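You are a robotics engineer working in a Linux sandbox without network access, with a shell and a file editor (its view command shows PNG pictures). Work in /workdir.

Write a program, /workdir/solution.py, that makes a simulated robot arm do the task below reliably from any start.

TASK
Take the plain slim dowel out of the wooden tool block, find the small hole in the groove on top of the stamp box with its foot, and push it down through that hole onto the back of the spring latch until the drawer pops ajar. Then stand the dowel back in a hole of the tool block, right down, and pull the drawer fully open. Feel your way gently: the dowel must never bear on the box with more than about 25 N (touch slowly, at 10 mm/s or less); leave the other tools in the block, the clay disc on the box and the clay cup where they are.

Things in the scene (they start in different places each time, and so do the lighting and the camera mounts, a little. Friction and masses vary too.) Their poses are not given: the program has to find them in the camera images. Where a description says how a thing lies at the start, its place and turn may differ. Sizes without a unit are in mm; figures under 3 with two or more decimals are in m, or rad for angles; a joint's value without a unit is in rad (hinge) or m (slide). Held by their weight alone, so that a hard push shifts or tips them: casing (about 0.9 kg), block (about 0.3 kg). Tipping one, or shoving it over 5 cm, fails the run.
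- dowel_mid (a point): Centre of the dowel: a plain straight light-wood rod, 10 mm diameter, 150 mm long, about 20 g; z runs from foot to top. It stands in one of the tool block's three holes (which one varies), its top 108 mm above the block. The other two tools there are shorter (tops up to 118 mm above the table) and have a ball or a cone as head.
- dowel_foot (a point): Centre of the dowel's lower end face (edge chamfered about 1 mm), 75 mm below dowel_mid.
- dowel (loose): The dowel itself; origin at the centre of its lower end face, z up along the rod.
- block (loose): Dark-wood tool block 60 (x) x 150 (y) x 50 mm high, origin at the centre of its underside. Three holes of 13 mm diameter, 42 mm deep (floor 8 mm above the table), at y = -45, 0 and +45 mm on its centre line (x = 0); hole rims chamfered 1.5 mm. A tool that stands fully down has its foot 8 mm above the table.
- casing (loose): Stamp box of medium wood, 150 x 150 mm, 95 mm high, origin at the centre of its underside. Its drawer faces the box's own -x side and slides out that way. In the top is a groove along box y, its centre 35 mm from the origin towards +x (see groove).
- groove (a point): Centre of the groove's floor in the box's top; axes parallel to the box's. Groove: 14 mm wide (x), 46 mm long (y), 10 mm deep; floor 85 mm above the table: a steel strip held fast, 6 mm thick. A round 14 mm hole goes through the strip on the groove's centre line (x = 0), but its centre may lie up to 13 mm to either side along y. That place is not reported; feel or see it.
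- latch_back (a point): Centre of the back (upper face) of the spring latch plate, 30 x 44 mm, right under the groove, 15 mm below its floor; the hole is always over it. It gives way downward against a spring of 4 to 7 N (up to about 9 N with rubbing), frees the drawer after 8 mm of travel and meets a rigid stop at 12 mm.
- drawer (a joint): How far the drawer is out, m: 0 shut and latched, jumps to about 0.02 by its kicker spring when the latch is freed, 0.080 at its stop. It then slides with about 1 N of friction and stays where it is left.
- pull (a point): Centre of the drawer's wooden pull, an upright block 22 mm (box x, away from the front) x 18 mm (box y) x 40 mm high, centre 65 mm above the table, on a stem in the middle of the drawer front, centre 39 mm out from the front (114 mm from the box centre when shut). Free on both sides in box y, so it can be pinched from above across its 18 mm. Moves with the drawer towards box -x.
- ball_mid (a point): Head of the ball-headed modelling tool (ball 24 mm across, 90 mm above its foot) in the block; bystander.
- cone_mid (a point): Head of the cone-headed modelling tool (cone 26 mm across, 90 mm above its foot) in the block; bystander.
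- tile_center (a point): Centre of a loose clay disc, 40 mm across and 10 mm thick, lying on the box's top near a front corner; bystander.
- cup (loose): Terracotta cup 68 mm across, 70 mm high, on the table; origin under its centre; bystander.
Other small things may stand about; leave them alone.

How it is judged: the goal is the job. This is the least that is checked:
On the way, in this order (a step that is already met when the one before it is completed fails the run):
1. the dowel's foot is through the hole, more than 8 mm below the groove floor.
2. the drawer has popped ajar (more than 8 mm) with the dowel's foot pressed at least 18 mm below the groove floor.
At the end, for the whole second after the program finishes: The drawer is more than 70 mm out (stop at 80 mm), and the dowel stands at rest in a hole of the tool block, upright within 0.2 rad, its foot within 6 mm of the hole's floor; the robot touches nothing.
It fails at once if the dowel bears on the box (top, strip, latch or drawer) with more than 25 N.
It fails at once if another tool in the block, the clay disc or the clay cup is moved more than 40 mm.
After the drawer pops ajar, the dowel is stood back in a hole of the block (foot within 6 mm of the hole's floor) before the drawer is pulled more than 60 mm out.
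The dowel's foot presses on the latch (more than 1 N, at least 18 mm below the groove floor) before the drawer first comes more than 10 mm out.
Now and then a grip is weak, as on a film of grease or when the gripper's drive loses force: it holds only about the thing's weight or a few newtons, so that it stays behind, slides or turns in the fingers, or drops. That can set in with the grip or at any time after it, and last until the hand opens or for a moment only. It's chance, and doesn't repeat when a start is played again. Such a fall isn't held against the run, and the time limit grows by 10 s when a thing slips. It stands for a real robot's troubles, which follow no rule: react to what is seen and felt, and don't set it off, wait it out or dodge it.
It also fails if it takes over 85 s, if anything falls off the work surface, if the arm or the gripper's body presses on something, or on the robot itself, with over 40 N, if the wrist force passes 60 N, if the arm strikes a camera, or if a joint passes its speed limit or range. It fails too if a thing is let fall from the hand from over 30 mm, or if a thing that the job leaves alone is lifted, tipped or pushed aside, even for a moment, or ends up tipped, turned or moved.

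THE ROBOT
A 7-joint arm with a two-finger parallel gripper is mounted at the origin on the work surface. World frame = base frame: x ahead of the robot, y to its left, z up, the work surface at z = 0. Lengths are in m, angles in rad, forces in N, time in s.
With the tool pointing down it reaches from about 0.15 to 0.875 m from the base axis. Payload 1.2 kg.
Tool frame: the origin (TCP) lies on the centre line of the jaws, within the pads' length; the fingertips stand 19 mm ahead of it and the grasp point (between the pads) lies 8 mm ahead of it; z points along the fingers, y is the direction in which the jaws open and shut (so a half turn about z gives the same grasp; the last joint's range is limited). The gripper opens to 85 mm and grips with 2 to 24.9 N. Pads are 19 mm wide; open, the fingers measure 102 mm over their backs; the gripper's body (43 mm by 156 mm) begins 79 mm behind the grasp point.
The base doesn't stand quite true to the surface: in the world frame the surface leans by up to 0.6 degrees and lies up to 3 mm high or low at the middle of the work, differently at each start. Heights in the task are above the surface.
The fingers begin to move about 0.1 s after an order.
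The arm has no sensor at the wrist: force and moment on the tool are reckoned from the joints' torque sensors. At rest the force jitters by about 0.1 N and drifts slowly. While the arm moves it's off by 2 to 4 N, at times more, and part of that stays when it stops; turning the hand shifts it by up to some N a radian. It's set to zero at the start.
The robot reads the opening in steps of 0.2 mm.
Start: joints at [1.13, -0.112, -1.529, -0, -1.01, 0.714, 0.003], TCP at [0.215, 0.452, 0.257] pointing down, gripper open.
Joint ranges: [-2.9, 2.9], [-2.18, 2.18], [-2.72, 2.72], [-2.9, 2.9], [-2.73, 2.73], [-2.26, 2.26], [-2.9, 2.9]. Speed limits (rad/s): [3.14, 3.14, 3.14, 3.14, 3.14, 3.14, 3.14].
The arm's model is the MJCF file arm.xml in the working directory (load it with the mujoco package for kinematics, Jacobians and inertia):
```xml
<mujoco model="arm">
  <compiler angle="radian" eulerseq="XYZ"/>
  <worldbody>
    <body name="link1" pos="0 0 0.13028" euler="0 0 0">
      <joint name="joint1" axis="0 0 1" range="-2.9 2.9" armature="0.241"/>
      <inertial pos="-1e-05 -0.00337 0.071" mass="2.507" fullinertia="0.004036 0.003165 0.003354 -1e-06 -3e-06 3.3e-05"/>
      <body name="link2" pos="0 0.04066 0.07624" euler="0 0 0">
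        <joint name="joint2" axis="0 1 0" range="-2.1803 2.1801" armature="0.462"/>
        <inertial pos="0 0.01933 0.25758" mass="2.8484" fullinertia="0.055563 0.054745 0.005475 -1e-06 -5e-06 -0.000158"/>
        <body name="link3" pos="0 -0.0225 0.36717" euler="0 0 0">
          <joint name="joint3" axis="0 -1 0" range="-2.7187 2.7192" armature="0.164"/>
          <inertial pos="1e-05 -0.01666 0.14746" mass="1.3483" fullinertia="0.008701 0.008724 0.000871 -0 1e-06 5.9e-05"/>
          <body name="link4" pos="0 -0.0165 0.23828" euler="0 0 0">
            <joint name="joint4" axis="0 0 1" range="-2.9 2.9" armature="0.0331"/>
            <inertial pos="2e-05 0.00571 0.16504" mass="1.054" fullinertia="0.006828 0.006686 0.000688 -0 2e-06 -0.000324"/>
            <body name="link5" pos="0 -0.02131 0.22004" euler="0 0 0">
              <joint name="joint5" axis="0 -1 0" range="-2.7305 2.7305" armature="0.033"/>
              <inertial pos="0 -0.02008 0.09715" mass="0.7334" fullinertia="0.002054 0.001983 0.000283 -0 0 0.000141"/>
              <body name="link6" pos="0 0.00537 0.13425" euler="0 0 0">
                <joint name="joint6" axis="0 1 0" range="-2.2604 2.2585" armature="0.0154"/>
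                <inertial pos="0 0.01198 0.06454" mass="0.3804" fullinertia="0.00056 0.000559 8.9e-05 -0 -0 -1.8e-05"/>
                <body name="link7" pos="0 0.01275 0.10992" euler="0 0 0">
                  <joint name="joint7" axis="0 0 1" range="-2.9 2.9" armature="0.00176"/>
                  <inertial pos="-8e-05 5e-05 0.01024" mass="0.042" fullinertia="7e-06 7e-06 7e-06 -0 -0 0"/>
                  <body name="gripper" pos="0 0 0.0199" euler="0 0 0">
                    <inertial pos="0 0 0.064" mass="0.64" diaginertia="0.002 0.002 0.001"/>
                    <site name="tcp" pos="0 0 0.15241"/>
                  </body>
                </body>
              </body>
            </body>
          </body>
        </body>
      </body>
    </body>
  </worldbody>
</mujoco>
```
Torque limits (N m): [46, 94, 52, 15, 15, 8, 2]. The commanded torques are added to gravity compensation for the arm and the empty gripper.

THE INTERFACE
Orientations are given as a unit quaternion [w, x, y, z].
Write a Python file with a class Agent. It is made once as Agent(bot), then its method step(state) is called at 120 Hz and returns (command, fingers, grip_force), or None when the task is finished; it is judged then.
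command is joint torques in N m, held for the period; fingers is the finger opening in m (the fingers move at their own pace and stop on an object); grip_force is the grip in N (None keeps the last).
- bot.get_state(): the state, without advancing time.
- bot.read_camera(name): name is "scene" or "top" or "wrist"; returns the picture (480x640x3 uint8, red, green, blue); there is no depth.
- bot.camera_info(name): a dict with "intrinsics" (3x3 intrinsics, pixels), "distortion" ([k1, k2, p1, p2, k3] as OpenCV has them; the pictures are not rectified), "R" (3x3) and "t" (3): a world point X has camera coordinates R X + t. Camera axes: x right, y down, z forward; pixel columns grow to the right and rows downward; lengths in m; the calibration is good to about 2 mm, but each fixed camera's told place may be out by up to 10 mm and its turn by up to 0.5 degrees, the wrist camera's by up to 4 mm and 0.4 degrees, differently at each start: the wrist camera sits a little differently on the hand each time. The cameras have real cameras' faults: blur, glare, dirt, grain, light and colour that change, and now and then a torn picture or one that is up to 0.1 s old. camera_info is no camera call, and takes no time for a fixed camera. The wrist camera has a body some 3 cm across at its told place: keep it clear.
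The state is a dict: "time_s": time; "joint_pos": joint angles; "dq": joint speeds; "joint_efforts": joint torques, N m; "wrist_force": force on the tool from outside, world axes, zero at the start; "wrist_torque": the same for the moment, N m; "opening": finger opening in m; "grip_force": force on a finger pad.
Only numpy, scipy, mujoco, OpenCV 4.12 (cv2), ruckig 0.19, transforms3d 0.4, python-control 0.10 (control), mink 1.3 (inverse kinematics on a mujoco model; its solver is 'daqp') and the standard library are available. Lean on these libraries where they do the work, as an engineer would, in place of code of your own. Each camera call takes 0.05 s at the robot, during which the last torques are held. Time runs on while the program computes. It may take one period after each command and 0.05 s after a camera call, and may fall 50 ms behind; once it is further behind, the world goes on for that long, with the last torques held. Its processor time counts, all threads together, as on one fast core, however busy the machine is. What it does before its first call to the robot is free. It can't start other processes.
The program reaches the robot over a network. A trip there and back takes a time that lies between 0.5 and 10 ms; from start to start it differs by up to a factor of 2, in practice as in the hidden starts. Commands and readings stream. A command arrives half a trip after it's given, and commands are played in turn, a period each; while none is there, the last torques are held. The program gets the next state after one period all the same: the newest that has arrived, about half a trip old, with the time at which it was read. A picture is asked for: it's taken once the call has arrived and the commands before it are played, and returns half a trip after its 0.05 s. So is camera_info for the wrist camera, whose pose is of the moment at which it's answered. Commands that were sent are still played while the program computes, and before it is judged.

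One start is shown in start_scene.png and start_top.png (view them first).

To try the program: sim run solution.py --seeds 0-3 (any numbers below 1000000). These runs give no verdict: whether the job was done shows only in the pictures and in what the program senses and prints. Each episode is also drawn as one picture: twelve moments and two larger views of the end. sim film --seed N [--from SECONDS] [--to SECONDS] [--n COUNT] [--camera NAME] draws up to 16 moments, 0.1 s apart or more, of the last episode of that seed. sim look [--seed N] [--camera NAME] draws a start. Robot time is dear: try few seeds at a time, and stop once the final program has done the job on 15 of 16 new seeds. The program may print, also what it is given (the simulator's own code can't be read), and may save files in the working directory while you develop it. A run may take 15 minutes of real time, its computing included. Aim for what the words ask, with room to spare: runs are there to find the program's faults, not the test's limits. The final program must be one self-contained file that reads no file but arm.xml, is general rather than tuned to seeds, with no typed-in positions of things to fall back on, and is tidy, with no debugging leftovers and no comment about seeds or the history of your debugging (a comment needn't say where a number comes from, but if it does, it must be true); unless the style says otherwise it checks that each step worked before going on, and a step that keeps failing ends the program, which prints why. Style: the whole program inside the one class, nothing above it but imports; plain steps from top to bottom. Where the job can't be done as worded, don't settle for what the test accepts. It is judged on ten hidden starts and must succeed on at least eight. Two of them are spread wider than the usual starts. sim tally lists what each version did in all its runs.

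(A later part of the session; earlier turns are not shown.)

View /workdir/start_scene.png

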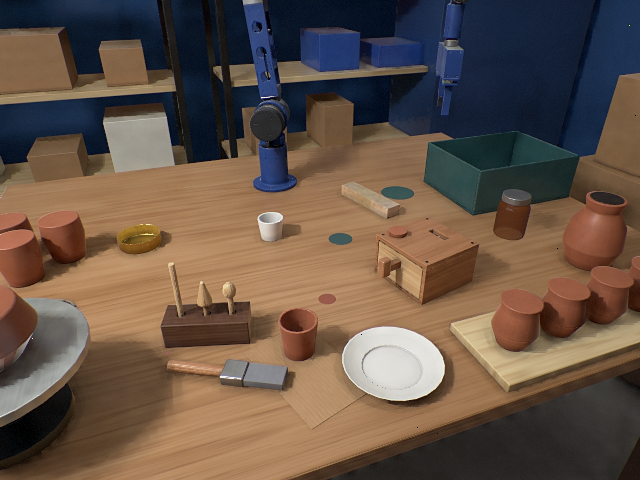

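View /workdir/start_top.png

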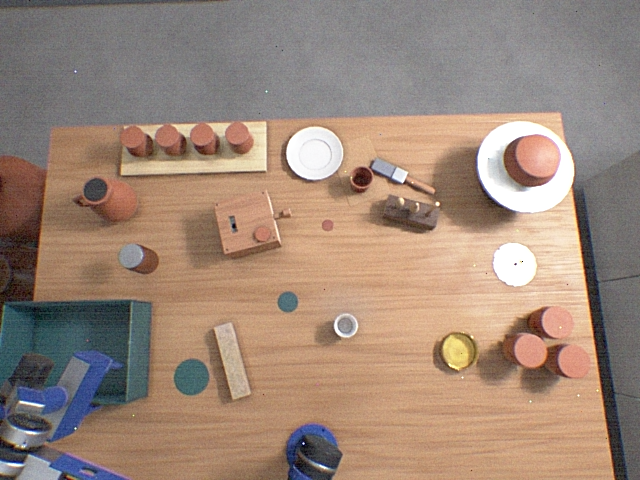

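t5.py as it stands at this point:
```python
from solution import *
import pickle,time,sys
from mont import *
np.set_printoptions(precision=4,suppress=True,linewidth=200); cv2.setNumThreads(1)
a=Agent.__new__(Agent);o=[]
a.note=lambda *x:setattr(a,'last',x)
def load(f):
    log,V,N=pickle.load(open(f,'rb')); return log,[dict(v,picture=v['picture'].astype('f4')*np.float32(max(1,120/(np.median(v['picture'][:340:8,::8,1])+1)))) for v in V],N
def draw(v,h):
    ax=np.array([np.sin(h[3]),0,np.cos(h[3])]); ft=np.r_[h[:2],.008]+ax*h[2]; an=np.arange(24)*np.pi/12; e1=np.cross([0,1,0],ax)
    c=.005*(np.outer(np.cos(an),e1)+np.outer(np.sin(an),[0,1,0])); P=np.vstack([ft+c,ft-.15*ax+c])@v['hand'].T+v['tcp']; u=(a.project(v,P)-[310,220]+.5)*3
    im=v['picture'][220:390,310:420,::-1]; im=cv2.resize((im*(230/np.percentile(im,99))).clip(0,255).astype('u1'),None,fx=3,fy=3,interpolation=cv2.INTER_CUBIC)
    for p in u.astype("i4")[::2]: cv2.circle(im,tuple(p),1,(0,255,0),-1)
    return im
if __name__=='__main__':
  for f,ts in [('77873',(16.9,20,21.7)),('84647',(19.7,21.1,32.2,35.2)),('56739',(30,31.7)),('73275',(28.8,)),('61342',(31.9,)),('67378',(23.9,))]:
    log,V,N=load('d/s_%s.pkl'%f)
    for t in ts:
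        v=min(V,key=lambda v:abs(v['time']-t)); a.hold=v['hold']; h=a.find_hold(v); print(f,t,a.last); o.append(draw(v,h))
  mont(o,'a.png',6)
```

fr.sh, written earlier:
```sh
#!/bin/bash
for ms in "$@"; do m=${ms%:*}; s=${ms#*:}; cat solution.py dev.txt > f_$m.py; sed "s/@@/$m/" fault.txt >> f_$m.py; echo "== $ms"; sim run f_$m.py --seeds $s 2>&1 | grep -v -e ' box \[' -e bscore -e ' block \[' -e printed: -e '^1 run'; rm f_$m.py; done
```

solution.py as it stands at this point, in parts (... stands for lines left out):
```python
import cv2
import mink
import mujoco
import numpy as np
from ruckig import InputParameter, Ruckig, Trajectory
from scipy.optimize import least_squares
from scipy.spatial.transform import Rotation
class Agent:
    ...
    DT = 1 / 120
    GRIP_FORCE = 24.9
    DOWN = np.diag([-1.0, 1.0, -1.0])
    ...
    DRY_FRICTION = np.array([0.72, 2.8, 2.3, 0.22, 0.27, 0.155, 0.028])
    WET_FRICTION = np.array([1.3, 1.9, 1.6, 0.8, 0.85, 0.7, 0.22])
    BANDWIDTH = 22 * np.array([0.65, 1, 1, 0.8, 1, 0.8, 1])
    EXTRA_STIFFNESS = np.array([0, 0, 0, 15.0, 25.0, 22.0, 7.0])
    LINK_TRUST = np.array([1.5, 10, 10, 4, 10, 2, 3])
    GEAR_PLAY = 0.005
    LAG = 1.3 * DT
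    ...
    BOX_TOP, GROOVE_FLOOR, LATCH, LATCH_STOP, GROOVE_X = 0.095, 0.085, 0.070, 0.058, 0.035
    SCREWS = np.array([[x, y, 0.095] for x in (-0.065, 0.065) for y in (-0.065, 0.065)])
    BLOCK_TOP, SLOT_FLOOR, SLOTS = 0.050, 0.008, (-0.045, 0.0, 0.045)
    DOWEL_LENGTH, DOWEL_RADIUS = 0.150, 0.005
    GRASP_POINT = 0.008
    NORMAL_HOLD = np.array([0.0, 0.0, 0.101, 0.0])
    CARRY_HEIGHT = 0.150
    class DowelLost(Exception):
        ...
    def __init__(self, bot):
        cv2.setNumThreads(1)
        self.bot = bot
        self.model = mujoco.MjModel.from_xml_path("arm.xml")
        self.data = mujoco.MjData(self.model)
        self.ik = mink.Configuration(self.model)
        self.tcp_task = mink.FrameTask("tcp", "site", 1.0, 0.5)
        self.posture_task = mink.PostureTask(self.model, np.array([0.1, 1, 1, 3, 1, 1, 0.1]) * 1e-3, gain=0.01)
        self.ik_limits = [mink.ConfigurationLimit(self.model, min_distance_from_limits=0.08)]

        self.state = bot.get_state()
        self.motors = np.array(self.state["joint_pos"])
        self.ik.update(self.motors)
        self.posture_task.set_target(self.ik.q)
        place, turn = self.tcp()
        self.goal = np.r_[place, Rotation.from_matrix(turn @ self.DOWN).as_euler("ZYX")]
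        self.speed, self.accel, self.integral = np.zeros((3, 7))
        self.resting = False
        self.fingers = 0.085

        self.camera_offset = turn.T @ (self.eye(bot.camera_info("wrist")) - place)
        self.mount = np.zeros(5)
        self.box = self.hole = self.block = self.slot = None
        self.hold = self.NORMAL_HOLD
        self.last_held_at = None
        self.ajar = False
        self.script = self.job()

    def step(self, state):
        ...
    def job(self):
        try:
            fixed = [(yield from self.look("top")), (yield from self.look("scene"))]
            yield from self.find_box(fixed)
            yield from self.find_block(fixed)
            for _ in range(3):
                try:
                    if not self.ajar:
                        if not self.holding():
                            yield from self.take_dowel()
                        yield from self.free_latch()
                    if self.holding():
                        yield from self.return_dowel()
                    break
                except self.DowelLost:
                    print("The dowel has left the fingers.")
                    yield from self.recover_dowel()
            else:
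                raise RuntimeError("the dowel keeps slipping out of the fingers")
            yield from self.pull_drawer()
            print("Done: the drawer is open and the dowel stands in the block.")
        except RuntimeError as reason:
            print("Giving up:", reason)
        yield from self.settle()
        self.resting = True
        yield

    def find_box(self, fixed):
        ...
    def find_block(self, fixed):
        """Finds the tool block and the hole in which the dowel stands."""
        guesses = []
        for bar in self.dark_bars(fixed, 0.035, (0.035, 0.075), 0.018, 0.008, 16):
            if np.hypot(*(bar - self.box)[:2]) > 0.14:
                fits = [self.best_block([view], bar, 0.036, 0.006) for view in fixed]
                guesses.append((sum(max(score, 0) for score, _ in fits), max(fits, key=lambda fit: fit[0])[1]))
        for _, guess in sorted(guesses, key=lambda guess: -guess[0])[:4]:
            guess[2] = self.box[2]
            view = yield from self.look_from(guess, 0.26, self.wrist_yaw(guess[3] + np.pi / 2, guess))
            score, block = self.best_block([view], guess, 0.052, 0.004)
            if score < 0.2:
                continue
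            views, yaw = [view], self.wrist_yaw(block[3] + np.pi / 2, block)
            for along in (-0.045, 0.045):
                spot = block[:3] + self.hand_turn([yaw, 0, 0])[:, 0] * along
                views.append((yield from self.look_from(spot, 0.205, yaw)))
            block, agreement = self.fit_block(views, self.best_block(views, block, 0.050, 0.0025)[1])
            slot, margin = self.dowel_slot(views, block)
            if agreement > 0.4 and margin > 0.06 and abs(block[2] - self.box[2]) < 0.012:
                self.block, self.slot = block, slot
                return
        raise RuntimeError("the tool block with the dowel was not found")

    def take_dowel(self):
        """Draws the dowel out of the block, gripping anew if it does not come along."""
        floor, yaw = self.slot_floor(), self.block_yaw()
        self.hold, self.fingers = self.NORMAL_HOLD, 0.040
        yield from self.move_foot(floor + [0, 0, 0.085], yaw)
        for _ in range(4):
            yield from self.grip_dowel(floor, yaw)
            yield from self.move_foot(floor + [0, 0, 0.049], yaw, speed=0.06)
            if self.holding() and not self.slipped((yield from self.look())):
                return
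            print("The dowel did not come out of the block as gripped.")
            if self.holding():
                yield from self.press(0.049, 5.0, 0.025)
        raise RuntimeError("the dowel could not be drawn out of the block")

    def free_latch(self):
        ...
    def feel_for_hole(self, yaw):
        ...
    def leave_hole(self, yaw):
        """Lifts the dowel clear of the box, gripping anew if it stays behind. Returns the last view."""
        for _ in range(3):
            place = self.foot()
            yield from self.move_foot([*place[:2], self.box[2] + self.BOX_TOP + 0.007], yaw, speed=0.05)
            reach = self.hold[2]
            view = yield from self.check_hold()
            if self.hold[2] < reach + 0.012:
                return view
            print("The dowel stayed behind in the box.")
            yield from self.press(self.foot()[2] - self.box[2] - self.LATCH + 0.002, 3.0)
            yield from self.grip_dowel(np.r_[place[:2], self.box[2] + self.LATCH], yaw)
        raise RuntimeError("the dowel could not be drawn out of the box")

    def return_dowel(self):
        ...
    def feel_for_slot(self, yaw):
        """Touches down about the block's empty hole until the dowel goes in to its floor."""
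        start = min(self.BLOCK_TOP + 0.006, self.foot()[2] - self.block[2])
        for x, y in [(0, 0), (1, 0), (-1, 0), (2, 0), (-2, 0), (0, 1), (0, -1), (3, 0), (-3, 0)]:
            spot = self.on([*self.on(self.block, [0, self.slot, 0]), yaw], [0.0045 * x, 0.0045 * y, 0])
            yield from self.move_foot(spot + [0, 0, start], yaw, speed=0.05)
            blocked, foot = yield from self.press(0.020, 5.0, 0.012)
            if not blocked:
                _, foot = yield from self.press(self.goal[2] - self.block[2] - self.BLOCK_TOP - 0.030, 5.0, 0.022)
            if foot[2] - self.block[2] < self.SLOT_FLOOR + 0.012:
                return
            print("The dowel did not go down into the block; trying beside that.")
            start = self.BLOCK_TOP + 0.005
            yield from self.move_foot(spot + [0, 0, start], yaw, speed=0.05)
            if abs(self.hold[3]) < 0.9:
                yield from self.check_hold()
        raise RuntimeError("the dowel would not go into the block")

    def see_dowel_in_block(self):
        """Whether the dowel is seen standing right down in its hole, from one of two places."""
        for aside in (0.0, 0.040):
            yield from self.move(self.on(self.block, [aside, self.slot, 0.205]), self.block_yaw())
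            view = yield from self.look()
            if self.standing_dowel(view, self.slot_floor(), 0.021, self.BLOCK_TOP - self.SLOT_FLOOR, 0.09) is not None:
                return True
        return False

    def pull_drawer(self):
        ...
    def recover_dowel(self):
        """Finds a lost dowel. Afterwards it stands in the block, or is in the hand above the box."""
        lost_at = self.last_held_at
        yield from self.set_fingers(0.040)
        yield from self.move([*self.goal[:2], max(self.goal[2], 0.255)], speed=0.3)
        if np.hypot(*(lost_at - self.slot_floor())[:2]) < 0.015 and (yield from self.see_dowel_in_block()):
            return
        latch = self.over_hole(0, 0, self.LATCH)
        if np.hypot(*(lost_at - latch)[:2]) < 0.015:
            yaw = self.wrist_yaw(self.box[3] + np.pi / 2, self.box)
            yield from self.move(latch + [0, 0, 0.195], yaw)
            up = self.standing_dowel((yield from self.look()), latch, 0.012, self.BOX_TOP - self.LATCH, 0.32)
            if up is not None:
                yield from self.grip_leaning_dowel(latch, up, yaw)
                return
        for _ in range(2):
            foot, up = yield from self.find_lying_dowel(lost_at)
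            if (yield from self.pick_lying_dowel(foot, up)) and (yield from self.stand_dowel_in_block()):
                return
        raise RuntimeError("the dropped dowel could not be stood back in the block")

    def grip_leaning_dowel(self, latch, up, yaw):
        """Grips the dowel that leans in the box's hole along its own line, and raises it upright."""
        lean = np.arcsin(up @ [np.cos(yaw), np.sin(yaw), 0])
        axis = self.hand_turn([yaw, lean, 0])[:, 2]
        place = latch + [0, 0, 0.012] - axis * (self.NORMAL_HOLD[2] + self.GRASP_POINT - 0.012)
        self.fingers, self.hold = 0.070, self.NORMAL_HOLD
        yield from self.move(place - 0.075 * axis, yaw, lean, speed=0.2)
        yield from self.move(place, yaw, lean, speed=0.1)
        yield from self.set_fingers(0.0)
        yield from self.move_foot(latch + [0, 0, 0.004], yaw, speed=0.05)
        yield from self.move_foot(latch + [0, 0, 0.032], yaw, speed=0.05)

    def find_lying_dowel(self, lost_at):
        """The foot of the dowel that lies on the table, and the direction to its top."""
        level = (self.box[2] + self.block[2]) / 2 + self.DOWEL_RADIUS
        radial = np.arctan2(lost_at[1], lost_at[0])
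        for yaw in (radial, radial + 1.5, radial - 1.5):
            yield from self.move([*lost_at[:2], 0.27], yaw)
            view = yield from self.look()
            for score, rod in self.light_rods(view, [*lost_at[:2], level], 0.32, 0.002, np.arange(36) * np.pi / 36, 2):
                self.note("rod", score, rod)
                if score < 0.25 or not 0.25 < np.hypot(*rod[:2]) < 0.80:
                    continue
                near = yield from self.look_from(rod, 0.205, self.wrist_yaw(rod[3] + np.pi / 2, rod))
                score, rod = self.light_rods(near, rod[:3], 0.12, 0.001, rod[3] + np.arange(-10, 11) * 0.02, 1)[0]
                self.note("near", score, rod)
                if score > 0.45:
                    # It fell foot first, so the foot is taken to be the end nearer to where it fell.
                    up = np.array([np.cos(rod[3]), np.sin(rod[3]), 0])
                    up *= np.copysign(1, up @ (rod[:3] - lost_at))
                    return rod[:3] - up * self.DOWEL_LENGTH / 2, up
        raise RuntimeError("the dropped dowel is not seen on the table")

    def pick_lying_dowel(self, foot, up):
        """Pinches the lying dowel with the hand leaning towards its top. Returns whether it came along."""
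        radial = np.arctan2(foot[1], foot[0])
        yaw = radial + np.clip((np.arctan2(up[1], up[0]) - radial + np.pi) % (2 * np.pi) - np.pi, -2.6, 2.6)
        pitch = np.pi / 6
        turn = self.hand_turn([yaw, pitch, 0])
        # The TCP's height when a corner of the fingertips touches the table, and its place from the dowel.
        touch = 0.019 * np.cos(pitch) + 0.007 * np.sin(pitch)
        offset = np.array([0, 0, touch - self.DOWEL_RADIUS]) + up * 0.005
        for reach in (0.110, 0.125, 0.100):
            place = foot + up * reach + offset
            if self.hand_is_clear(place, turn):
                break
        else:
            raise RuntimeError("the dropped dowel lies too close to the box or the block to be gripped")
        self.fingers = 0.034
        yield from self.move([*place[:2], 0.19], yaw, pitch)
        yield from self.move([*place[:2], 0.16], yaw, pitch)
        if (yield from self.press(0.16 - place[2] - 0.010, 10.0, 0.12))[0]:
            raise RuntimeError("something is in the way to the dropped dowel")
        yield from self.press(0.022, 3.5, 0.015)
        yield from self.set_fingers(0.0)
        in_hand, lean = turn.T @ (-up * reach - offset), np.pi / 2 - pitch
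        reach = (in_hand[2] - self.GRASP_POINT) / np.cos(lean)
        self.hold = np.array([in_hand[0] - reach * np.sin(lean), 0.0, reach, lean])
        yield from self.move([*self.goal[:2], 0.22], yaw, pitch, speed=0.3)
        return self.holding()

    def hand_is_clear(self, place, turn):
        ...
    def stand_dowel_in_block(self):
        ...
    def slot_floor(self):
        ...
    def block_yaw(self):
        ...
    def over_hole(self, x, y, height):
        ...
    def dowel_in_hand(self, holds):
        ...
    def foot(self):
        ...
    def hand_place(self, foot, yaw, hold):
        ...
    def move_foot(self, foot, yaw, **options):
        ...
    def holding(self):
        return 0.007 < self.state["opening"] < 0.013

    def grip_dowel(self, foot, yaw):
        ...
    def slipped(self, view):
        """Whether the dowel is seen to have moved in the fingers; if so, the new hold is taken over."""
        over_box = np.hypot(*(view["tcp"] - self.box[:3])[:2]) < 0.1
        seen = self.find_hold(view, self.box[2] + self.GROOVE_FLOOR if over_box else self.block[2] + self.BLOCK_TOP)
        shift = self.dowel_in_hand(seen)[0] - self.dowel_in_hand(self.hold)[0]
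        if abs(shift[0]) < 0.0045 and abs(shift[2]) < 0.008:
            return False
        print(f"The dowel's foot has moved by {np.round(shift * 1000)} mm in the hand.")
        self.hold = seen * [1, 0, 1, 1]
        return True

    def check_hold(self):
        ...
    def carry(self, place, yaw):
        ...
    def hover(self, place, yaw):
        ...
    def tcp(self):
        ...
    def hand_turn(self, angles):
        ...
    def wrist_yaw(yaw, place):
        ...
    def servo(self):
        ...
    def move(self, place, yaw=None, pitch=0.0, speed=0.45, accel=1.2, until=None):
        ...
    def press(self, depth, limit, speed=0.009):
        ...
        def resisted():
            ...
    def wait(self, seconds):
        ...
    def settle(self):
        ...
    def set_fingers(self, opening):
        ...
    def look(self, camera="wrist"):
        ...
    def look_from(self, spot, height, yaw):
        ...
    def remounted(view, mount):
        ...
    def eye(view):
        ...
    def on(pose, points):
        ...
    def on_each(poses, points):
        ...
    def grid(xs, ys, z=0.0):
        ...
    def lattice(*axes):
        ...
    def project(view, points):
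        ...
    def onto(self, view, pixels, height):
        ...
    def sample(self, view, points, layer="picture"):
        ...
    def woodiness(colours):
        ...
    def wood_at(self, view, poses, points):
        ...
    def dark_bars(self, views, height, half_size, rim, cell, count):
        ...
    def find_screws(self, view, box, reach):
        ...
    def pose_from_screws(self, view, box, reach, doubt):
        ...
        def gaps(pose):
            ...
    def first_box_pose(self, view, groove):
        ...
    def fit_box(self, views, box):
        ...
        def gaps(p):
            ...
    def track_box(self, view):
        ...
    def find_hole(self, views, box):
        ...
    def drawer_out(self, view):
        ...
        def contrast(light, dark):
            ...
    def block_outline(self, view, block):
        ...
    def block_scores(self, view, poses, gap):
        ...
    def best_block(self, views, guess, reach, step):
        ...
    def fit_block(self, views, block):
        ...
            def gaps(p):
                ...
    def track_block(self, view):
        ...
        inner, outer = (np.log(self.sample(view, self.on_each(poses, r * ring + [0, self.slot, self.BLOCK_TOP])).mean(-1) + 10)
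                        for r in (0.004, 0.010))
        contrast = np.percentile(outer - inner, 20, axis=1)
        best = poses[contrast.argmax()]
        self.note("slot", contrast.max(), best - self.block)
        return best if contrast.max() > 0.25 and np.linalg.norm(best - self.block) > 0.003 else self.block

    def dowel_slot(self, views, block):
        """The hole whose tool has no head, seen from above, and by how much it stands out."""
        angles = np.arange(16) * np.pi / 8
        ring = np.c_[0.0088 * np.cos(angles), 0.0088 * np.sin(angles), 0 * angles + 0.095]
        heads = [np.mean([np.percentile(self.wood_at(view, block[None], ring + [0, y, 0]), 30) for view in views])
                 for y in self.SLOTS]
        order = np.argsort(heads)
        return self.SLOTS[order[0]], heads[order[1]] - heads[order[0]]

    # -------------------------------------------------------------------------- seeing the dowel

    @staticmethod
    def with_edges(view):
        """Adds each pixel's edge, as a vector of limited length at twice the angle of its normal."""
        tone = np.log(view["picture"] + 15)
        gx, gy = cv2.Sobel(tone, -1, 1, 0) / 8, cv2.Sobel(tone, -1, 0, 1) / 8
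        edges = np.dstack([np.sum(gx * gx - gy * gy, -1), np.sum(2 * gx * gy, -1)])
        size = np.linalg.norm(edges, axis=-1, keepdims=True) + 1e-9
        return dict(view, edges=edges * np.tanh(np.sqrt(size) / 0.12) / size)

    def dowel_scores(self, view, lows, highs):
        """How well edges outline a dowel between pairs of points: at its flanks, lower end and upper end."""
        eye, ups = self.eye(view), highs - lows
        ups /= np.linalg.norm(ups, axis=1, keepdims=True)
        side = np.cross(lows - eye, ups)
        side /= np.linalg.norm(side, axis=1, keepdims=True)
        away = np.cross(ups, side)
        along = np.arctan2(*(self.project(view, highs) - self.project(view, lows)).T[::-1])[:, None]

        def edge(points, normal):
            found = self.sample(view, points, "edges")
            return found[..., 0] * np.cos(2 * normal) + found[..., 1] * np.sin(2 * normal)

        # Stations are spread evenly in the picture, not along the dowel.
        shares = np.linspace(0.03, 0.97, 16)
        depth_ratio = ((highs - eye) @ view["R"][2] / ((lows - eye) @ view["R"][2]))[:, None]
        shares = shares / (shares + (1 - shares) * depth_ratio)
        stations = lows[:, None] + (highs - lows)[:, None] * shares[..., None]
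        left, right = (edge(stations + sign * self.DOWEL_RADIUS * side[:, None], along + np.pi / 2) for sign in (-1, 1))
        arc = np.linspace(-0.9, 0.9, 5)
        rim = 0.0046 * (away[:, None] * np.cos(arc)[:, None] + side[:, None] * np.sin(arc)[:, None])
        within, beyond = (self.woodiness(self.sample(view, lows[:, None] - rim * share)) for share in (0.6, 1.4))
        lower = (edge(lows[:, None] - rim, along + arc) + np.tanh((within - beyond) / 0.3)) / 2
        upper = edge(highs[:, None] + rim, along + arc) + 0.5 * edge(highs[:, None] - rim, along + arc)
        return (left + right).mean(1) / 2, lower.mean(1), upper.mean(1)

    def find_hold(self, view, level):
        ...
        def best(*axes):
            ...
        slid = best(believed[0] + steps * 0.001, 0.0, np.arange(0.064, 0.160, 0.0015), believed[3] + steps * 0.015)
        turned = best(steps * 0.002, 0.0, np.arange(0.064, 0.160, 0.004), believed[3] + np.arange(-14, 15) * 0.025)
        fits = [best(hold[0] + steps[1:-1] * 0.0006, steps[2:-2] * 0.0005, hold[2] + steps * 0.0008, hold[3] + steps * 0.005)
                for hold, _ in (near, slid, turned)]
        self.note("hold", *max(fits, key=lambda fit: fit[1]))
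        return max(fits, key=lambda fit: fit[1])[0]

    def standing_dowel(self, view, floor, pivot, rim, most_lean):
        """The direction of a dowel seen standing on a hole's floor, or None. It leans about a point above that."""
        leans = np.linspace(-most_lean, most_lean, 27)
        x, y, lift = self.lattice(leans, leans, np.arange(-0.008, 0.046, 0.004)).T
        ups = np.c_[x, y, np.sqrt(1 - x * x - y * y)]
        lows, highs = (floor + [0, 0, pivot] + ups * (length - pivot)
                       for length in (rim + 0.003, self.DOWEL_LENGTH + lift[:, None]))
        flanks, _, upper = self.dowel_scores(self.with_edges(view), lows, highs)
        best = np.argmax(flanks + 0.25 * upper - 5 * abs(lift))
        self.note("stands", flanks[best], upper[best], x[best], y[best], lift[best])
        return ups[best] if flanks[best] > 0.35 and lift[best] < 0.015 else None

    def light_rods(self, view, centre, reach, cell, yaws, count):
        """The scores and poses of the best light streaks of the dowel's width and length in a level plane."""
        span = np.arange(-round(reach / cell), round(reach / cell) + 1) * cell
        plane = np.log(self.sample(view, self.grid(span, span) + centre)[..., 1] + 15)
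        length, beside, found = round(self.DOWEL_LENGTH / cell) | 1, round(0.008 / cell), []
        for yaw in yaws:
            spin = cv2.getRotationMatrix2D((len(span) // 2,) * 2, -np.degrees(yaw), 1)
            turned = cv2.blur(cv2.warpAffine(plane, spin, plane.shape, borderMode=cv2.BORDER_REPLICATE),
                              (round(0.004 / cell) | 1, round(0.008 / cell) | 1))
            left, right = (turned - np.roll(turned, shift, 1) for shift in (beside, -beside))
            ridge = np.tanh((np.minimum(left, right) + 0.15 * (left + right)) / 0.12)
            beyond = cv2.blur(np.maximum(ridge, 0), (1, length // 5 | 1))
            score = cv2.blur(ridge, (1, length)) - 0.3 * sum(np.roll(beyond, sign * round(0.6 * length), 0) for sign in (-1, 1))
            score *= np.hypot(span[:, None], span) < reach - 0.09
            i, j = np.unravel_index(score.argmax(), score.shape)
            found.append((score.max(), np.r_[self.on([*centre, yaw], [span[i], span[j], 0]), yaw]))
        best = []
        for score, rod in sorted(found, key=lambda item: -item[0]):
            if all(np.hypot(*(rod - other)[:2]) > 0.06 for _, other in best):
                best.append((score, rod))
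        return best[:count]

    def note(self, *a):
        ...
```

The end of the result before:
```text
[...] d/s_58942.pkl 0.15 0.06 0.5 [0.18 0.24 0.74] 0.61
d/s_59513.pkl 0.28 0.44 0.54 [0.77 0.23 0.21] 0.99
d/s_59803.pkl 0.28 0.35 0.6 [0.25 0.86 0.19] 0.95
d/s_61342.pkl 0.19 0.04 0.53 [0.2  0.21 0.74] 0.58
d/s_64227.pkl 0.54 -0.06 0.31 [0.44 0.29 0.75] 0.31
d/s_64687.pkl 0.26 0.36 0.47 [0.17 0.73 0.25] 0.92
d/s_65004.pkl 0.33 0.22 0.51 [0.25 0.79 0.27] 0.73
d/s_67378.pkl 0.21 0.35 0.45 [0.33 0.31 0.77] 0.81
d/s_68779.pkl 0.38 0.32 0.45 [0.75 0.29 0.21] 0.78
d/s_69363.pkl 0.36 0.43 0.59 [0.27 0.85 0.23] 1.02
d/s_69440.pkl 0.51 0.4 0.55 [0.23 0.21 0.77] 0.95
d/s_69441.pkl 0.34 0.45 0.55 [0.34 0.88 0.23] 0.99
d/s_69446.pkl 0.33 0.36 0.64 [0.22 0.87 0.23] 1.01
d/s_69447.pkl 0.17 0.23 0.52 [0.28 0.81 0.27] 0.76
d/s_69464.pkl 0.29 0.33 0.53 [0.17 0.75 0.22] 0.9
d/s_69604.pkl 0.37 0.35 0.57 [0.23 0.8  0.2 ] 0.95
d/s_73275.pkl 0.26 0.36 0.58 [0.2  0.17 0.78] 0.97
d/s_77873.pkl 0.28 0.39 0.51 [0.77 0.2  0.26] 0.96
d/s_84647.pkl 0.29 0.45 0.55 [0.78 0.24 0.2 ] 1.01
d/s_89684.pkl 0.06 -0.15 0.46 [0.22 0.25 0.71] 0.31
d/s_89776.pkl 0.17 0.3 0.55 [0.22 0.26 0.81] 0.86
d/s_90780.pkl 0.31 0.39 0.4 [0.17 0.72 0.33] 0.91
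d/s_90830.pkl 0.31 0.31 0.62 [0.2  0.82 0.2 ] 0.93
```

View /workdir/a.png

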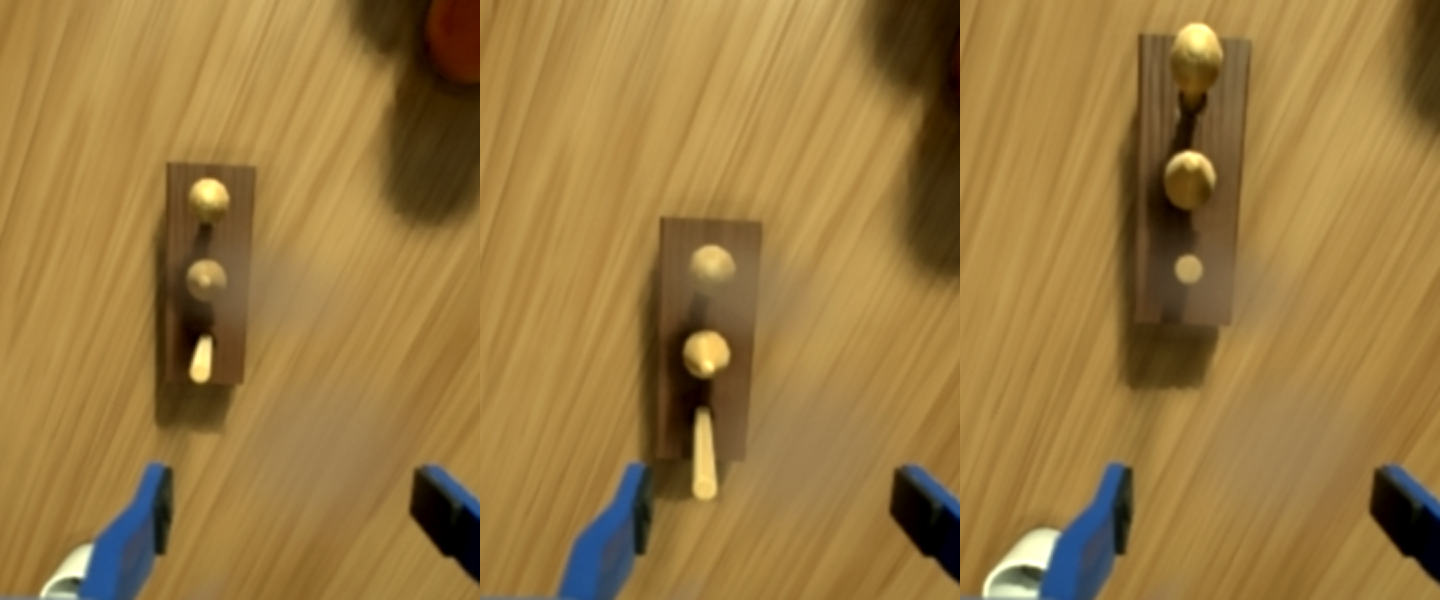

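```bash
cd /workdir; python - <<'E'
s=open('solution.py').read()
def rep(a,b):
    global s
    assert s.count(a)==1,a
    s=s.replace(a,b)
def between(a,b,c):
    global s
    i=s.index(a);j=s.index(b,i); s=s[:i]+c+s[j:]
between("    def dowel_slot(","    # -------------------------------------------------------------------------- seeing the dowel",'''    def dowel_slot(self, views, block):
        """The hole above which the views show the dowel's round top, and by how much it beats the others."""
        angles, leans = np.arange(16) * np.pi / 8, np.arange(-6, 7) * 0.0015
        ring = self.DOWEL_RADIUS * np.c_[np.cos(angles), np.sin(angles), 0 * angles]
        views, scores = [self.with_edges(view) for view in views], []
        for slot in self.SLOTS:
            tops = self.on(block, self.lattice(leans, slot + leans, self.SLOT_FLOOR + self.DOWEL_LENGTH))[:, None]
            score = 0
            for view in views:
                outward = self.project(view, tops + ring) - self.project(view, tops)
                score = score + self.edge(view, tops + ring, np.arctan2(outward[..., 1], outward[..., 0])).mean(1)
            scores.append(score.max() / len(views))
        order = np.argsort(scores)
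        return self.SLOTS[order[-1]], scores[order[-1]] - scores[order[-2]]

''')
rep('''        def edge(points, normal):
            found = self.sample(view, points, "edges")
            return found[..., 0] * np.cos(2 * normal) + found[..., 1] * np.sin(2 * normal)

''','')
rep('''    def dowel_scores(''','''    def edge(self, view, points, normal):
        """From -1 to 1: how clearly the points lie on edges whose normal has an angle in the picture."""
        found = self.sample(view, points, "edges")
        return found[..., 0] * np.cos(2 * normal) + found[..., 1] * np.sin(2 * normal)

    def dowel_scores(''')
between("        left, right = (edge(","        arc = np.lin",'''        left, right = (self.edge(view, stations + sign * self.DOWEL_RADIUS * side[:, None], along + np.pi / 2)
                       for sign in (-1, 1))
''')
between("        lower = (edge(","        return (left + right)",'''        lower = (self.edge(view, lows[:, None] - rim, along + arc) + np.tanh((within - beyond) / 0.3)) / 2
        far, near = (self.edge(view, highs[:, None] + sign * rim, along + arc) for sign in (1, -1))
''')
rep("lower.mean(1), upper.mean(1)","lower.mean(1), (far + 0.5 * near).mean(1)")
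between("            for along in (-0.045, 0.045):",'        raise RuntimeError("the tool block','''            for offsets in ((-0.045, 0.045), (0.020, -0.020)):
                for offset in offsets:
                    spot = block[:3] + self.hand_turn([yaw, 0, 0])[:, 0] * offset
                    views.append((yield from self.look_from(spot, 0.205, yaw)))
                _, block = self.best_block(views, block, 0.050, 0.0025)
                fitted, agreement = self.fit_block(views, block)
                slot, margin = self.dowel_slot(views, fitted)
                if agreement > 0.35 and margin > 0.15 and abs(fitted[2] - self.box[2]) < 0.012:
                    self.block, self.slot = fitted, slot
                    return
''')
rep("for reach in (0.110, 0.125, 0.100):","for reach in (0.110, 0.125, 0.100, 0.094):")
open('solution.py','w').write(s)
E
./fr.sh A:31 D2:35 G2:36 H:37
```

```text
== A:31
seed 31: ran (54.68 s, 2.17 s of it while the program computed)
  peaks (forces smoothed over 0.04 s; joint_speed as a share of its limit): {'wrist_N': 12.37, 'joint_speed': 0.67}
    INJECT loose 14.6333
    16.0 hold [-0.0022, -0.001, 0.1542, -0.03, 0.4314]
    The dowel's foot has moved by [-7. -1. 53.] mm in the hand.
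    The dowel did not come out of the block as gripped.
    20.5 hold [-0.0022, -0.001, 0.1042, 0.002, 0.8208]
    21.9 hold [-0.0022, -0.001, 0.1042, -0.003, 0.8076]
    23.9 hold [-0.003, 0.0, 0.1045, -0.03, 0.5028]
    The dowel's foot has moved by [-6.  0.  3.] mm in the hand.
    25.2 hold [-0.0028, -0.0005, 0.1031, 0.001, 0.4797]
    32.0 press [13.0, 0.0531]
    33.5 hold [-0.0024, 0.0, 0.1045, -0.013, 0.4806]
    33.5 drawer [0.024, 0.9174, 0.9242, 0.9985]
    34.4 hold [-0.003, 0.0, 0.1045, -0.025, 0.4581]
    36.8 hold [-0.0024, -0.001, 0.1038, -0.006, 0.8083]
    36.8 slot [0.8989, -0.001, -0.0055, 0.0, 0.0]
    38.5 hold [-0.0024, -0.001, 0.1038, -0.001, 0.828]
    42.5 press [5.0, 0.0045]
    44.4 stands [0.9143, 0.8892, 0.0208, 0.0138, 0.0]
    46.9 drawer [0.0245, 0.9834, 0.9805, 1.0]
    53.0 drawer [0.0805, 0.9755, 0.9783, 0.9928]
    Done: the drawer is open and the dowel stands in the block.
    d/s_76801.pkl
seed 31 drawn, picture: /workdir/pics/film_62_31.png
== D2:35
seed 35: ran (43.52 s, 1.68 s of it while the program computed)
  peaks (forces smoothed over 0.04 s; joint_speed as a share of its limit): {'wrist_N': 10.46, 'joint_speed': 0.67}
    15.6 hold [-0.0022, -0.001, 0.0992, 0.015, 0.8014]
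    16.8 hold [-0.0022, -0.0005, 0.0989, 0.009, 0.8075]
    19.0 hold [-0.0022, -0.001, 0.0992, 0.03, 0.4868]
    20.1 hold [-0.0026, -0.001, 0.0979, 0.017, 0.6268]
    26.4 press [13.0, 0.0569]
    27.8 hold [-0.0022, -0.001, 0.0986, 0.015, 0.5894]
    27.8 drawer [0.023, 0.735, 0.6687, 0.9875]
    INJECT loose 27.7833
    The dowel has left the fingers.
    30.0 stands [0.7425, 0.0598, 0.0985, 0.0985, 0.0]
    35.6 drawer [0.023, 0.9286, 0.9628, 0.9998]
    41.9 drawer [0.0805, 0.9352, 0.9202, 0.9652]
    Done: the drawer is open and the dowel stands in the block.
    d/s_81653.pkl
seed 35 drawn, picture: /workdir/pics/film_63_35.png
== G2:36
seed 36: ran (74.83 s, 2.1 s of it while the program computed)
  peaks (forces smoothed over 0.04 s; joint_speed as a share of its limit): {'wrist_N': 10.68, 'joint_speed': 0.73}
    16.4 hold [0.0002, -0.0005, 0.1001, 0.01, 0.7396]
    17.5 hold [0.0006, -0.001, 0.1003, 0.0, 0.7198]
    19.6 hold [0.0008, -0.0005, 0.1001, -0.015, 0.5352]
    20.7 hold [0.0008, -0.0005, 0.1001, -0.015, 0.6088]
    27.0 press [13.0, 0.0569]
    28.4 hold [0.0008, -0.0005, 0.1001, -0.015, 0.6237]
    28.4 drawer [0.0235, 0.8926, 0.8684, 0.9992]
    INJECT loose 30.075
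    29.3 hold [0.0008, -0.0005, 0.1001, -0.015, 0.5417]
    The dowel has left the fingers.
    34.2 rod [0.9278, 0.5029, -0.1152, 0.0054, 1.309]
    35.6 near [0.9627, 0.5085, -0.1276, 0.0054, 1.369]
    40.1 press [3.5, -0.0716]
    50.1 press [5.0, 0.0373]
    The dowel did not go down into the block; trying beside that.
    54.8 press [5.0, 0.0294]
    The dowel did not go down into the block; trying beside that.
    59.3 press [5.0, 0.0235]
    The dowel did not go down into the block; trying beside that.
    64.1 press [5.0, 0.0183]
    68.4 stands [0.4611, 0.2631, 0.0554, 0.0831, 0.024]
    69.4 stands [0.406, 0.1662, -0.09, 0.09, 0.016]
    71.3 rod [0.8839, 0.5215, -0.2817, 0.0054, 1.7453]
    73.0 near [0.8958, 0.5274, -0.2601, 0.0054, 1.8653]
    Giving up: the dropped dowel lies too close to the box or the block to be gripped
    d/s_87384.pkl
seed 36 drawn, picture: /workdir/pics/film_64_36.png
== H:37
seed 37: ran (65.72 s, 2.23 s of it while the program computed)
  peaks (forces smoothed over 0.04 s; joint_speed as a share of its limit): {'wrist_N': 12.99, 'joint_speed': 0.66}
    16.7 hold [0.0014, 0.0, 0.1002, -0.007, 0.7538]
    18.0 hold [0.0008, 0.0, 0.0994, -0.007, 0.7355]
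    20.4 hold [0.0012, -0.0005, 0.1008, -0.005, 0.7386]
    INJECT loose 21.2417
    21.8 hold [0.0, -0.0005, 0.1337, -0.005, 0.4502]
    The dowel's foot has moved by [-1. -0. 33.] mm in the hand.
    31.8 press [13.0, -0.0053]
    The dowel slid up 63 mm in the fingers.
    33.2 hold [0.001, 0.0, 0.07, -0.055, 0.5671]
    33.2 drawer [0.0245, 0.6757, 0.7264, 0.9902]
    34.3 hold [-0.0018, 0.0005, 0.1048, -0.03, 0.2939]
    The dowel's foot has moved by [-5.  0. 34.] mm in the hand.
    The dowel has left the fingers.
    40.5 stands [0.7871, 0.8846, 0.0, 0.0, 0.0]
    44.5 hold [0.0008, -0.0005, 0.1026, 0.002, 0.7332]
    47.0 hold [0.0, 0.0, 0.1015, 0.0, 0.7471]
    47.0 slot [1.0323, 0.0015, -0.0015, 0.0, 0.0]
    48.9 hold [0.0002, 0.0005, 0.1016, 0.017, 0.8034]
    52.8 press [5.0, 0.0092]
    54.3 stands [0.9289, 0.9559, 0.0, 0.0277, 0.0]
    57.7 drawer [0.025, 0.9246, 0.972, 0.9996]
    64.0 drawer [0.079, 0.8223, 0.8553, 0.8899]
    Done: the drawer is open and the dowel stands in the block.
    d/s_93772.pkl
seed 37 drawn, picture: /workdir/pics/film_65_37.png
```

```bash
cd /workdir; sim film --seed 35 --from 28 --to 34 --n 8 --camera wrist; sim film --seed 36 --from 39 --to 66 --n 12 --camera scene; cat > t14.py <<'E'
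from t5 import *
log,V,N=load('d/s_81653.pkl'); v=min(V,key=lambda v:abs(v['time']-30)); cv2.imwrite('a.png',cv2.resize(v['picture'][150:400,230:480,::-1].clip(0,255).astype('u1'),None,fx=3,fy=3))
E
python t14.py
```

View /workdir/pics/part_3_35.png

View /workdir/pics/part_4_36.png

View /workdir/a.png

```text
picture: /workdir/pics/part_3_35.png
picture: /workdir/pics/part_4_36.png
```

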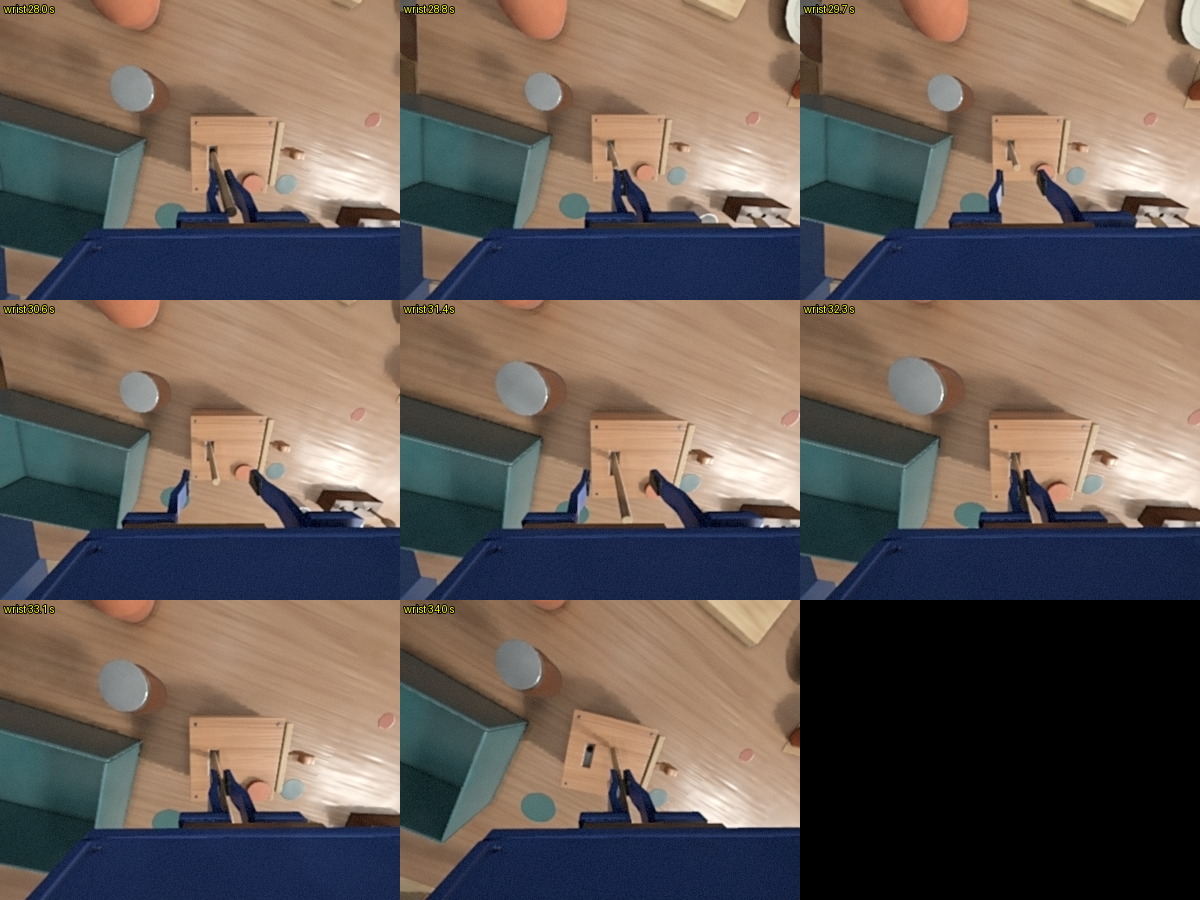

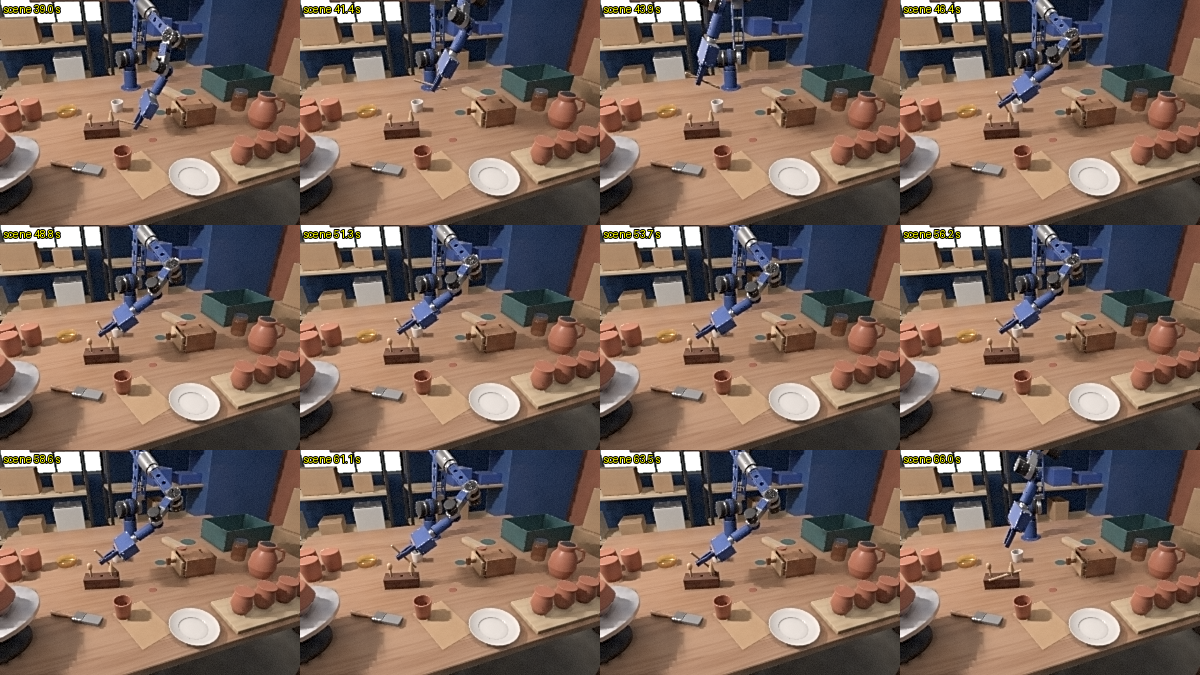

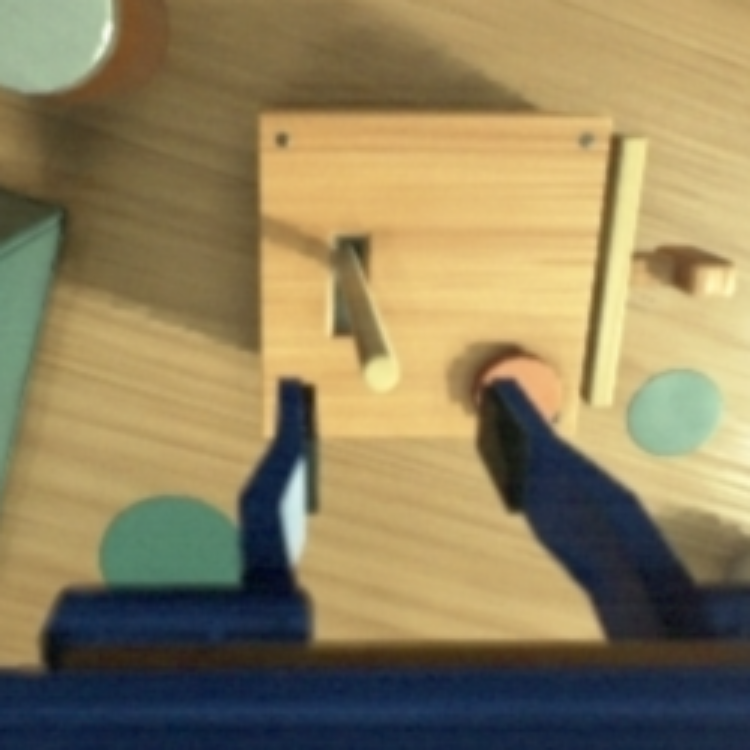

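```bash
cd /workdir; python - <<'E'
s=open('solution.py').read()
def rep(a,b):
    global s
    assert s.count(a)==1,a
    s=s.replace(a,b)
def between(a,b,c):
    global s
    i=s.index(a);j=s.index(b,i); s=s[:i]+c+s[j:]
rep("        self.ajar = False\n","        self.dowel_in_block, self.ajar = True, False\n")
between("            for _ in range(3):\n                try:","            yield from self.pull_drawer()",'''            for _ in range(4):
                try:
                    if self.dowel_in_block and not self.ajar:
                        yield from self.take_dowel()
                    if not self.ajar:
                        yield from self.free_latch()
                    if not self.dowel_in_block:
                        yield from self.return_dowel()
                    break
                except self.DowelLost:
                    print("The dowel has left the fingers.")
                    yield from self.recover_dowel()
            else:
                raise RuntimeError("the dowel keeps slipping out of the fingers")
''')
rep('''self.slipped((yield from self.look())):
                return
''','''self.slipped((yield from self.look())):
                self.dowel_in_block = False
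                return
''')
rep("self.press(0.049, 5.0, 0.025)","self.press(0.049, 6.0, 0.025)")
rep('''            if self.standing_dowel(view, self.slot_floor(), 0.021, self.BLOCK_TOP - self.SLOT_FLOOR, 0.09) is not None:
                return True
        return False
''','''            up = self.standing_dowel(view, self.slot_floor(), 0.021, self.BLOCK_TOP - self.SLOT_FLOOR, 0.088)
            self.dowel_in_block = up is not None
            if self.dowel_in_block:
                break
        return self.dowel_in_block
''')
between("        latch = self.over_hole(0, 0, self.LATCH)","        for _ in range(2):\n            foot, up",'''        if np.hypot(*(lost_at - self.over_hole(0, 0, 0))[:2]) < 0.015 and (yield from self.grip_dowel_in_box()):
            return
''')
between("    def grip_leaning_dowel(","    def find_lying_dowel(",'''    def grip_dowel_in_box(self):
        """Grips the dowel that leans in the box's hole, and lifts it out. Returns False if none is seen there."""
        latch, yaw = self.over_hole(0, 0, self.LATCH), self.wrist_yaw(self.box[3] + np.pi / 2, self.box)
        for _ in range(3):
            self.fingers, self.hold = 0.070, self.NORMAL_HOLD
            yield from self.move(latch + [0, 0, 0.190], yaw, speed=0.2)
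            up = self.standing_dowel((yield from self.look()), latch, 0.012, self.BOX_TOP - self.LATCH, 0.32)
            if up is None:
                return False
            lean = np.arcsin(up @ [np.cos(yaw), np.sin(yaw), 0])
            axis = self.hand_turn([yaw, lean, 0])[:, 2]
            place = latch + [0, 0, 0.012] - axis * (self.NORMAL_HOLD[2] + self.GRASP_POINT - 0.012)
            yield from self.move(place - 0.075 * axis, yaw, lean, speed=0.2)
            yield from self.move(place, yaw, lean, speed=0.1)
            yield from self.set_fingers(0.0)
            if self.state["opening"] > 0.0085:
                yield from self.move_foot(latch + [0, 0, 0.004], yaw, speed=0.05)
                yield from self.leave_hole(yaw)
                return True
            yield from self.set_fingers(0.070)
        raise RuntimeError("the dowel left in the box could not be gripped")

''')
rep('''                except self.DowelLost:
                    print("The dowel has left the fingers.")
                    yield from self.recover_dowel()
''','''                except self.DowelLost:
                    print("The dowel has left the fingers.")
                    lost = True
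''')
rep('''            for _ in range(4):
                try:
''','''            lost = False
            for _ in range(4):
                try:
                    if lost:
                        yield from self.recover_dowel()
''')
rep('''            print("The dowel did not go down into the block; trying beside that.")
''','''            aslant = self.hold[3] > 0.9
            if aslant and foot[2] - self.block[2] < self.BLOCK_TOP - 0.020:
                raise RuntimeError("the dowel, held aslant, gives way in the fingers")
            print("The dowel did not go down into the block; trying beside that.")
''')
rep("            if abs(self.hold[3]) < 0.9:\n","            if not aslant:\n")
rep("0.007 < self.state[\"opening\"] < 0.013","0.004 < self.state[\"opening\"] < 0.013")
rep("abs(shift[0]) < 0.0045","abs(shift[0]) < 0.007")
between("    def dowel_slot(","    # -------------------------------------------------------------------------- seeing the dowel",'''    def dowel_slot(self, views, block):
        """The hole above which the views show the dowel's top, and by how much it beats the others."""
        views, leans = [self.with_edges(view) for view in views], np.arange(-6, 7) * 0.0015
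        scores = []
        for slot in self.SLOTS:
            tops = self.on(block, self.lattice(leans, slot + leans, self.SLOT_FLOOR + self.DOWEL_LENGTH))
            scores.append(np.mean([self.top_scores(view, tops) for view in views], 0).max())
        order = np.argsort(scores)
        return self.SLOTS[order[-1]], scores[order[-1]] - scores[order[-2]]

''')
rep('''    def dowel_scores(''','''    def top_scores(self, view, tops):
        """How well edges outline the round top of a standing dowel at each place."""
        angles = np.arange(16) * np.pi / 8
        rims = tops[:, None] + self.DOWEL_RADIUS * np.c_[np.cos(angles), np.sin(angles), 0 * angles]
        outward = self.project(view, rims) - self.project(view, tops[:, None])
        return self.edge(view, rims, np.arctan2(outward[..., 1], outward[..., 0])).mean(1)

    def dowel_scores(''')
between("    def standing_dowel(","    def light_rods(",'''    def standing_dowel(self, view, floor, pivot, rim, most_lean):
        """The direction of a dowel seen standing on a hole's floor, or None.

        It leans about a point `pivot` above the floor, and shows from `rim` above the floor upwards.
        """
        view, leans = self.with_edges(view), np.arange(-most_lean, most_lean + 0.004, 0.008)
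        x, y, height_error = self.lattice(leans, leans, [-0.004, 0.0, 0.004]).T
        ups = np.c_[x, y, np.sqrt(1 - x * x - y * y)]
        lows, tops = (floor + [0, 0, pivot] + ups * (length - pivot)
                      for length in (rim + 0.003, self.DOWEL_LENGTH + height_error[:, None]))
        flanks, top = self.dowel_scores(view, lows, tops)[0], self.top_scores(view, tops)
        best = np.argmax(flanks + top)
        self.note("stands", flanks[best], top[best], x[best], y[best], height_error[best])
        return ups[best] if flanks[best] + top[best] > 0.9 else None

''')
open('solution.py','w').write(s)
E
cat > t15.py <<'E'
from t5 import *
import glob
np.set_printoptions(precision=2)
for fn in sorted(glob.glob('d/s_*')):
    log,V,N=load(fn)
    if N['block'] is None or '64227' in fn: continue
    a.box=N['box'];a.block=N['block'];a.slot=N['slot']; out=[]
    for v in V[8:]:
        if v['opening']>.03 and np.hypot(*(v['tcp']-a.slot_floor())[:2])<.05:
            a.standing_dowel(v,a.slot_floor(),.021,.042,.088); out.append(round(a.last[1]+a.last[2],2).item())
            neg=[]
            for sl in a.SLOTS:
                if sl!=a.slot: a.standing_dowel(v,a.on(a.block,[0,sl,.008]),.021,.042,.088); neg.append(round(a.last[1]+a.last[2],2).item())
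            out.append(neg)
        a.hole=N['hole']
        if v['opening']>.03 and v['time']>15 and np.hypot(*(v['tcp']-a.over_hole(0,0,0))[:2])<.02:
            t=time.time(); a.standing_dowel(v,a.over_hole(0,0,.07),.012,.025,.32); out.append(('box',np.array(a.last[1:]),time.time()-t))
    print(fn[4:9],out)
E
python t15.py
```

```text
54617 [1.61, [1.3, 0.58]]
54647 [1.27, [0.43, 1.04]]
54651 [1.48, [0.8, 0.51]]
54677 [1.45, [0.81, 0.52]]
56739 [1.63, [1.08, 0.63]]
58711 [0.37, [0.82, 0.83], 0.44, [0.69, 0.73]]
58786 []
58825 []
58889 [1.14, [0.83, 0.82]]
58942 [1.49, [1.03, 1.02]]
59513 []
59803 [1.67, [1.08, 0.63]]
60301 [1.27, [0.86, 0.97]]
61342 [1.44, [1.13, 1.01]]
64687 []
65004 [1.48, [0.87, 0.66]]
67378 [1.4, [0.6, 0.93]]
68779 [1.7, [0.62, 0.79]]
69363 [1.41, [0.83, 0.56]]
69440 [1.61, [0.93, 1.35], 1.39, [0.7, 0.88]]
69441 [1.35, [0.94, 0.75]]
69446 [1.62, [0.47, 1.03]]
69447 [1.01, [0.94, 0.64]]
69464 [1.39, [0.89, 0.72]]
69604 [1.63, [0.64, 0.73]]
73275 [1.62, [0.73, 0.83]]
76801 [1.48, [0.77, 1.08]]
77873 []
79167 [1.28, [0.96, 0.94]]
81653 [('box', array([ 0.45,  0.63, -0.01, -0.01, -0.  ]), 0.15257954597473145)]
84647 [0.54, [0.66, 0.34], 0.39, [0.95, 0.34]]
87384 [0.56, [0.79, 0.52]]
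89776 []
90780 [1.59, [0.84, 0.6]]
90830 [1.4, [0.82, 0.31]]
93772 [('box', array([ 0.8 ,  0.66, -0.01,  0.  , -0.  ]), 0.15187668800354004), 1.54, [0.49, 0.78]]
```

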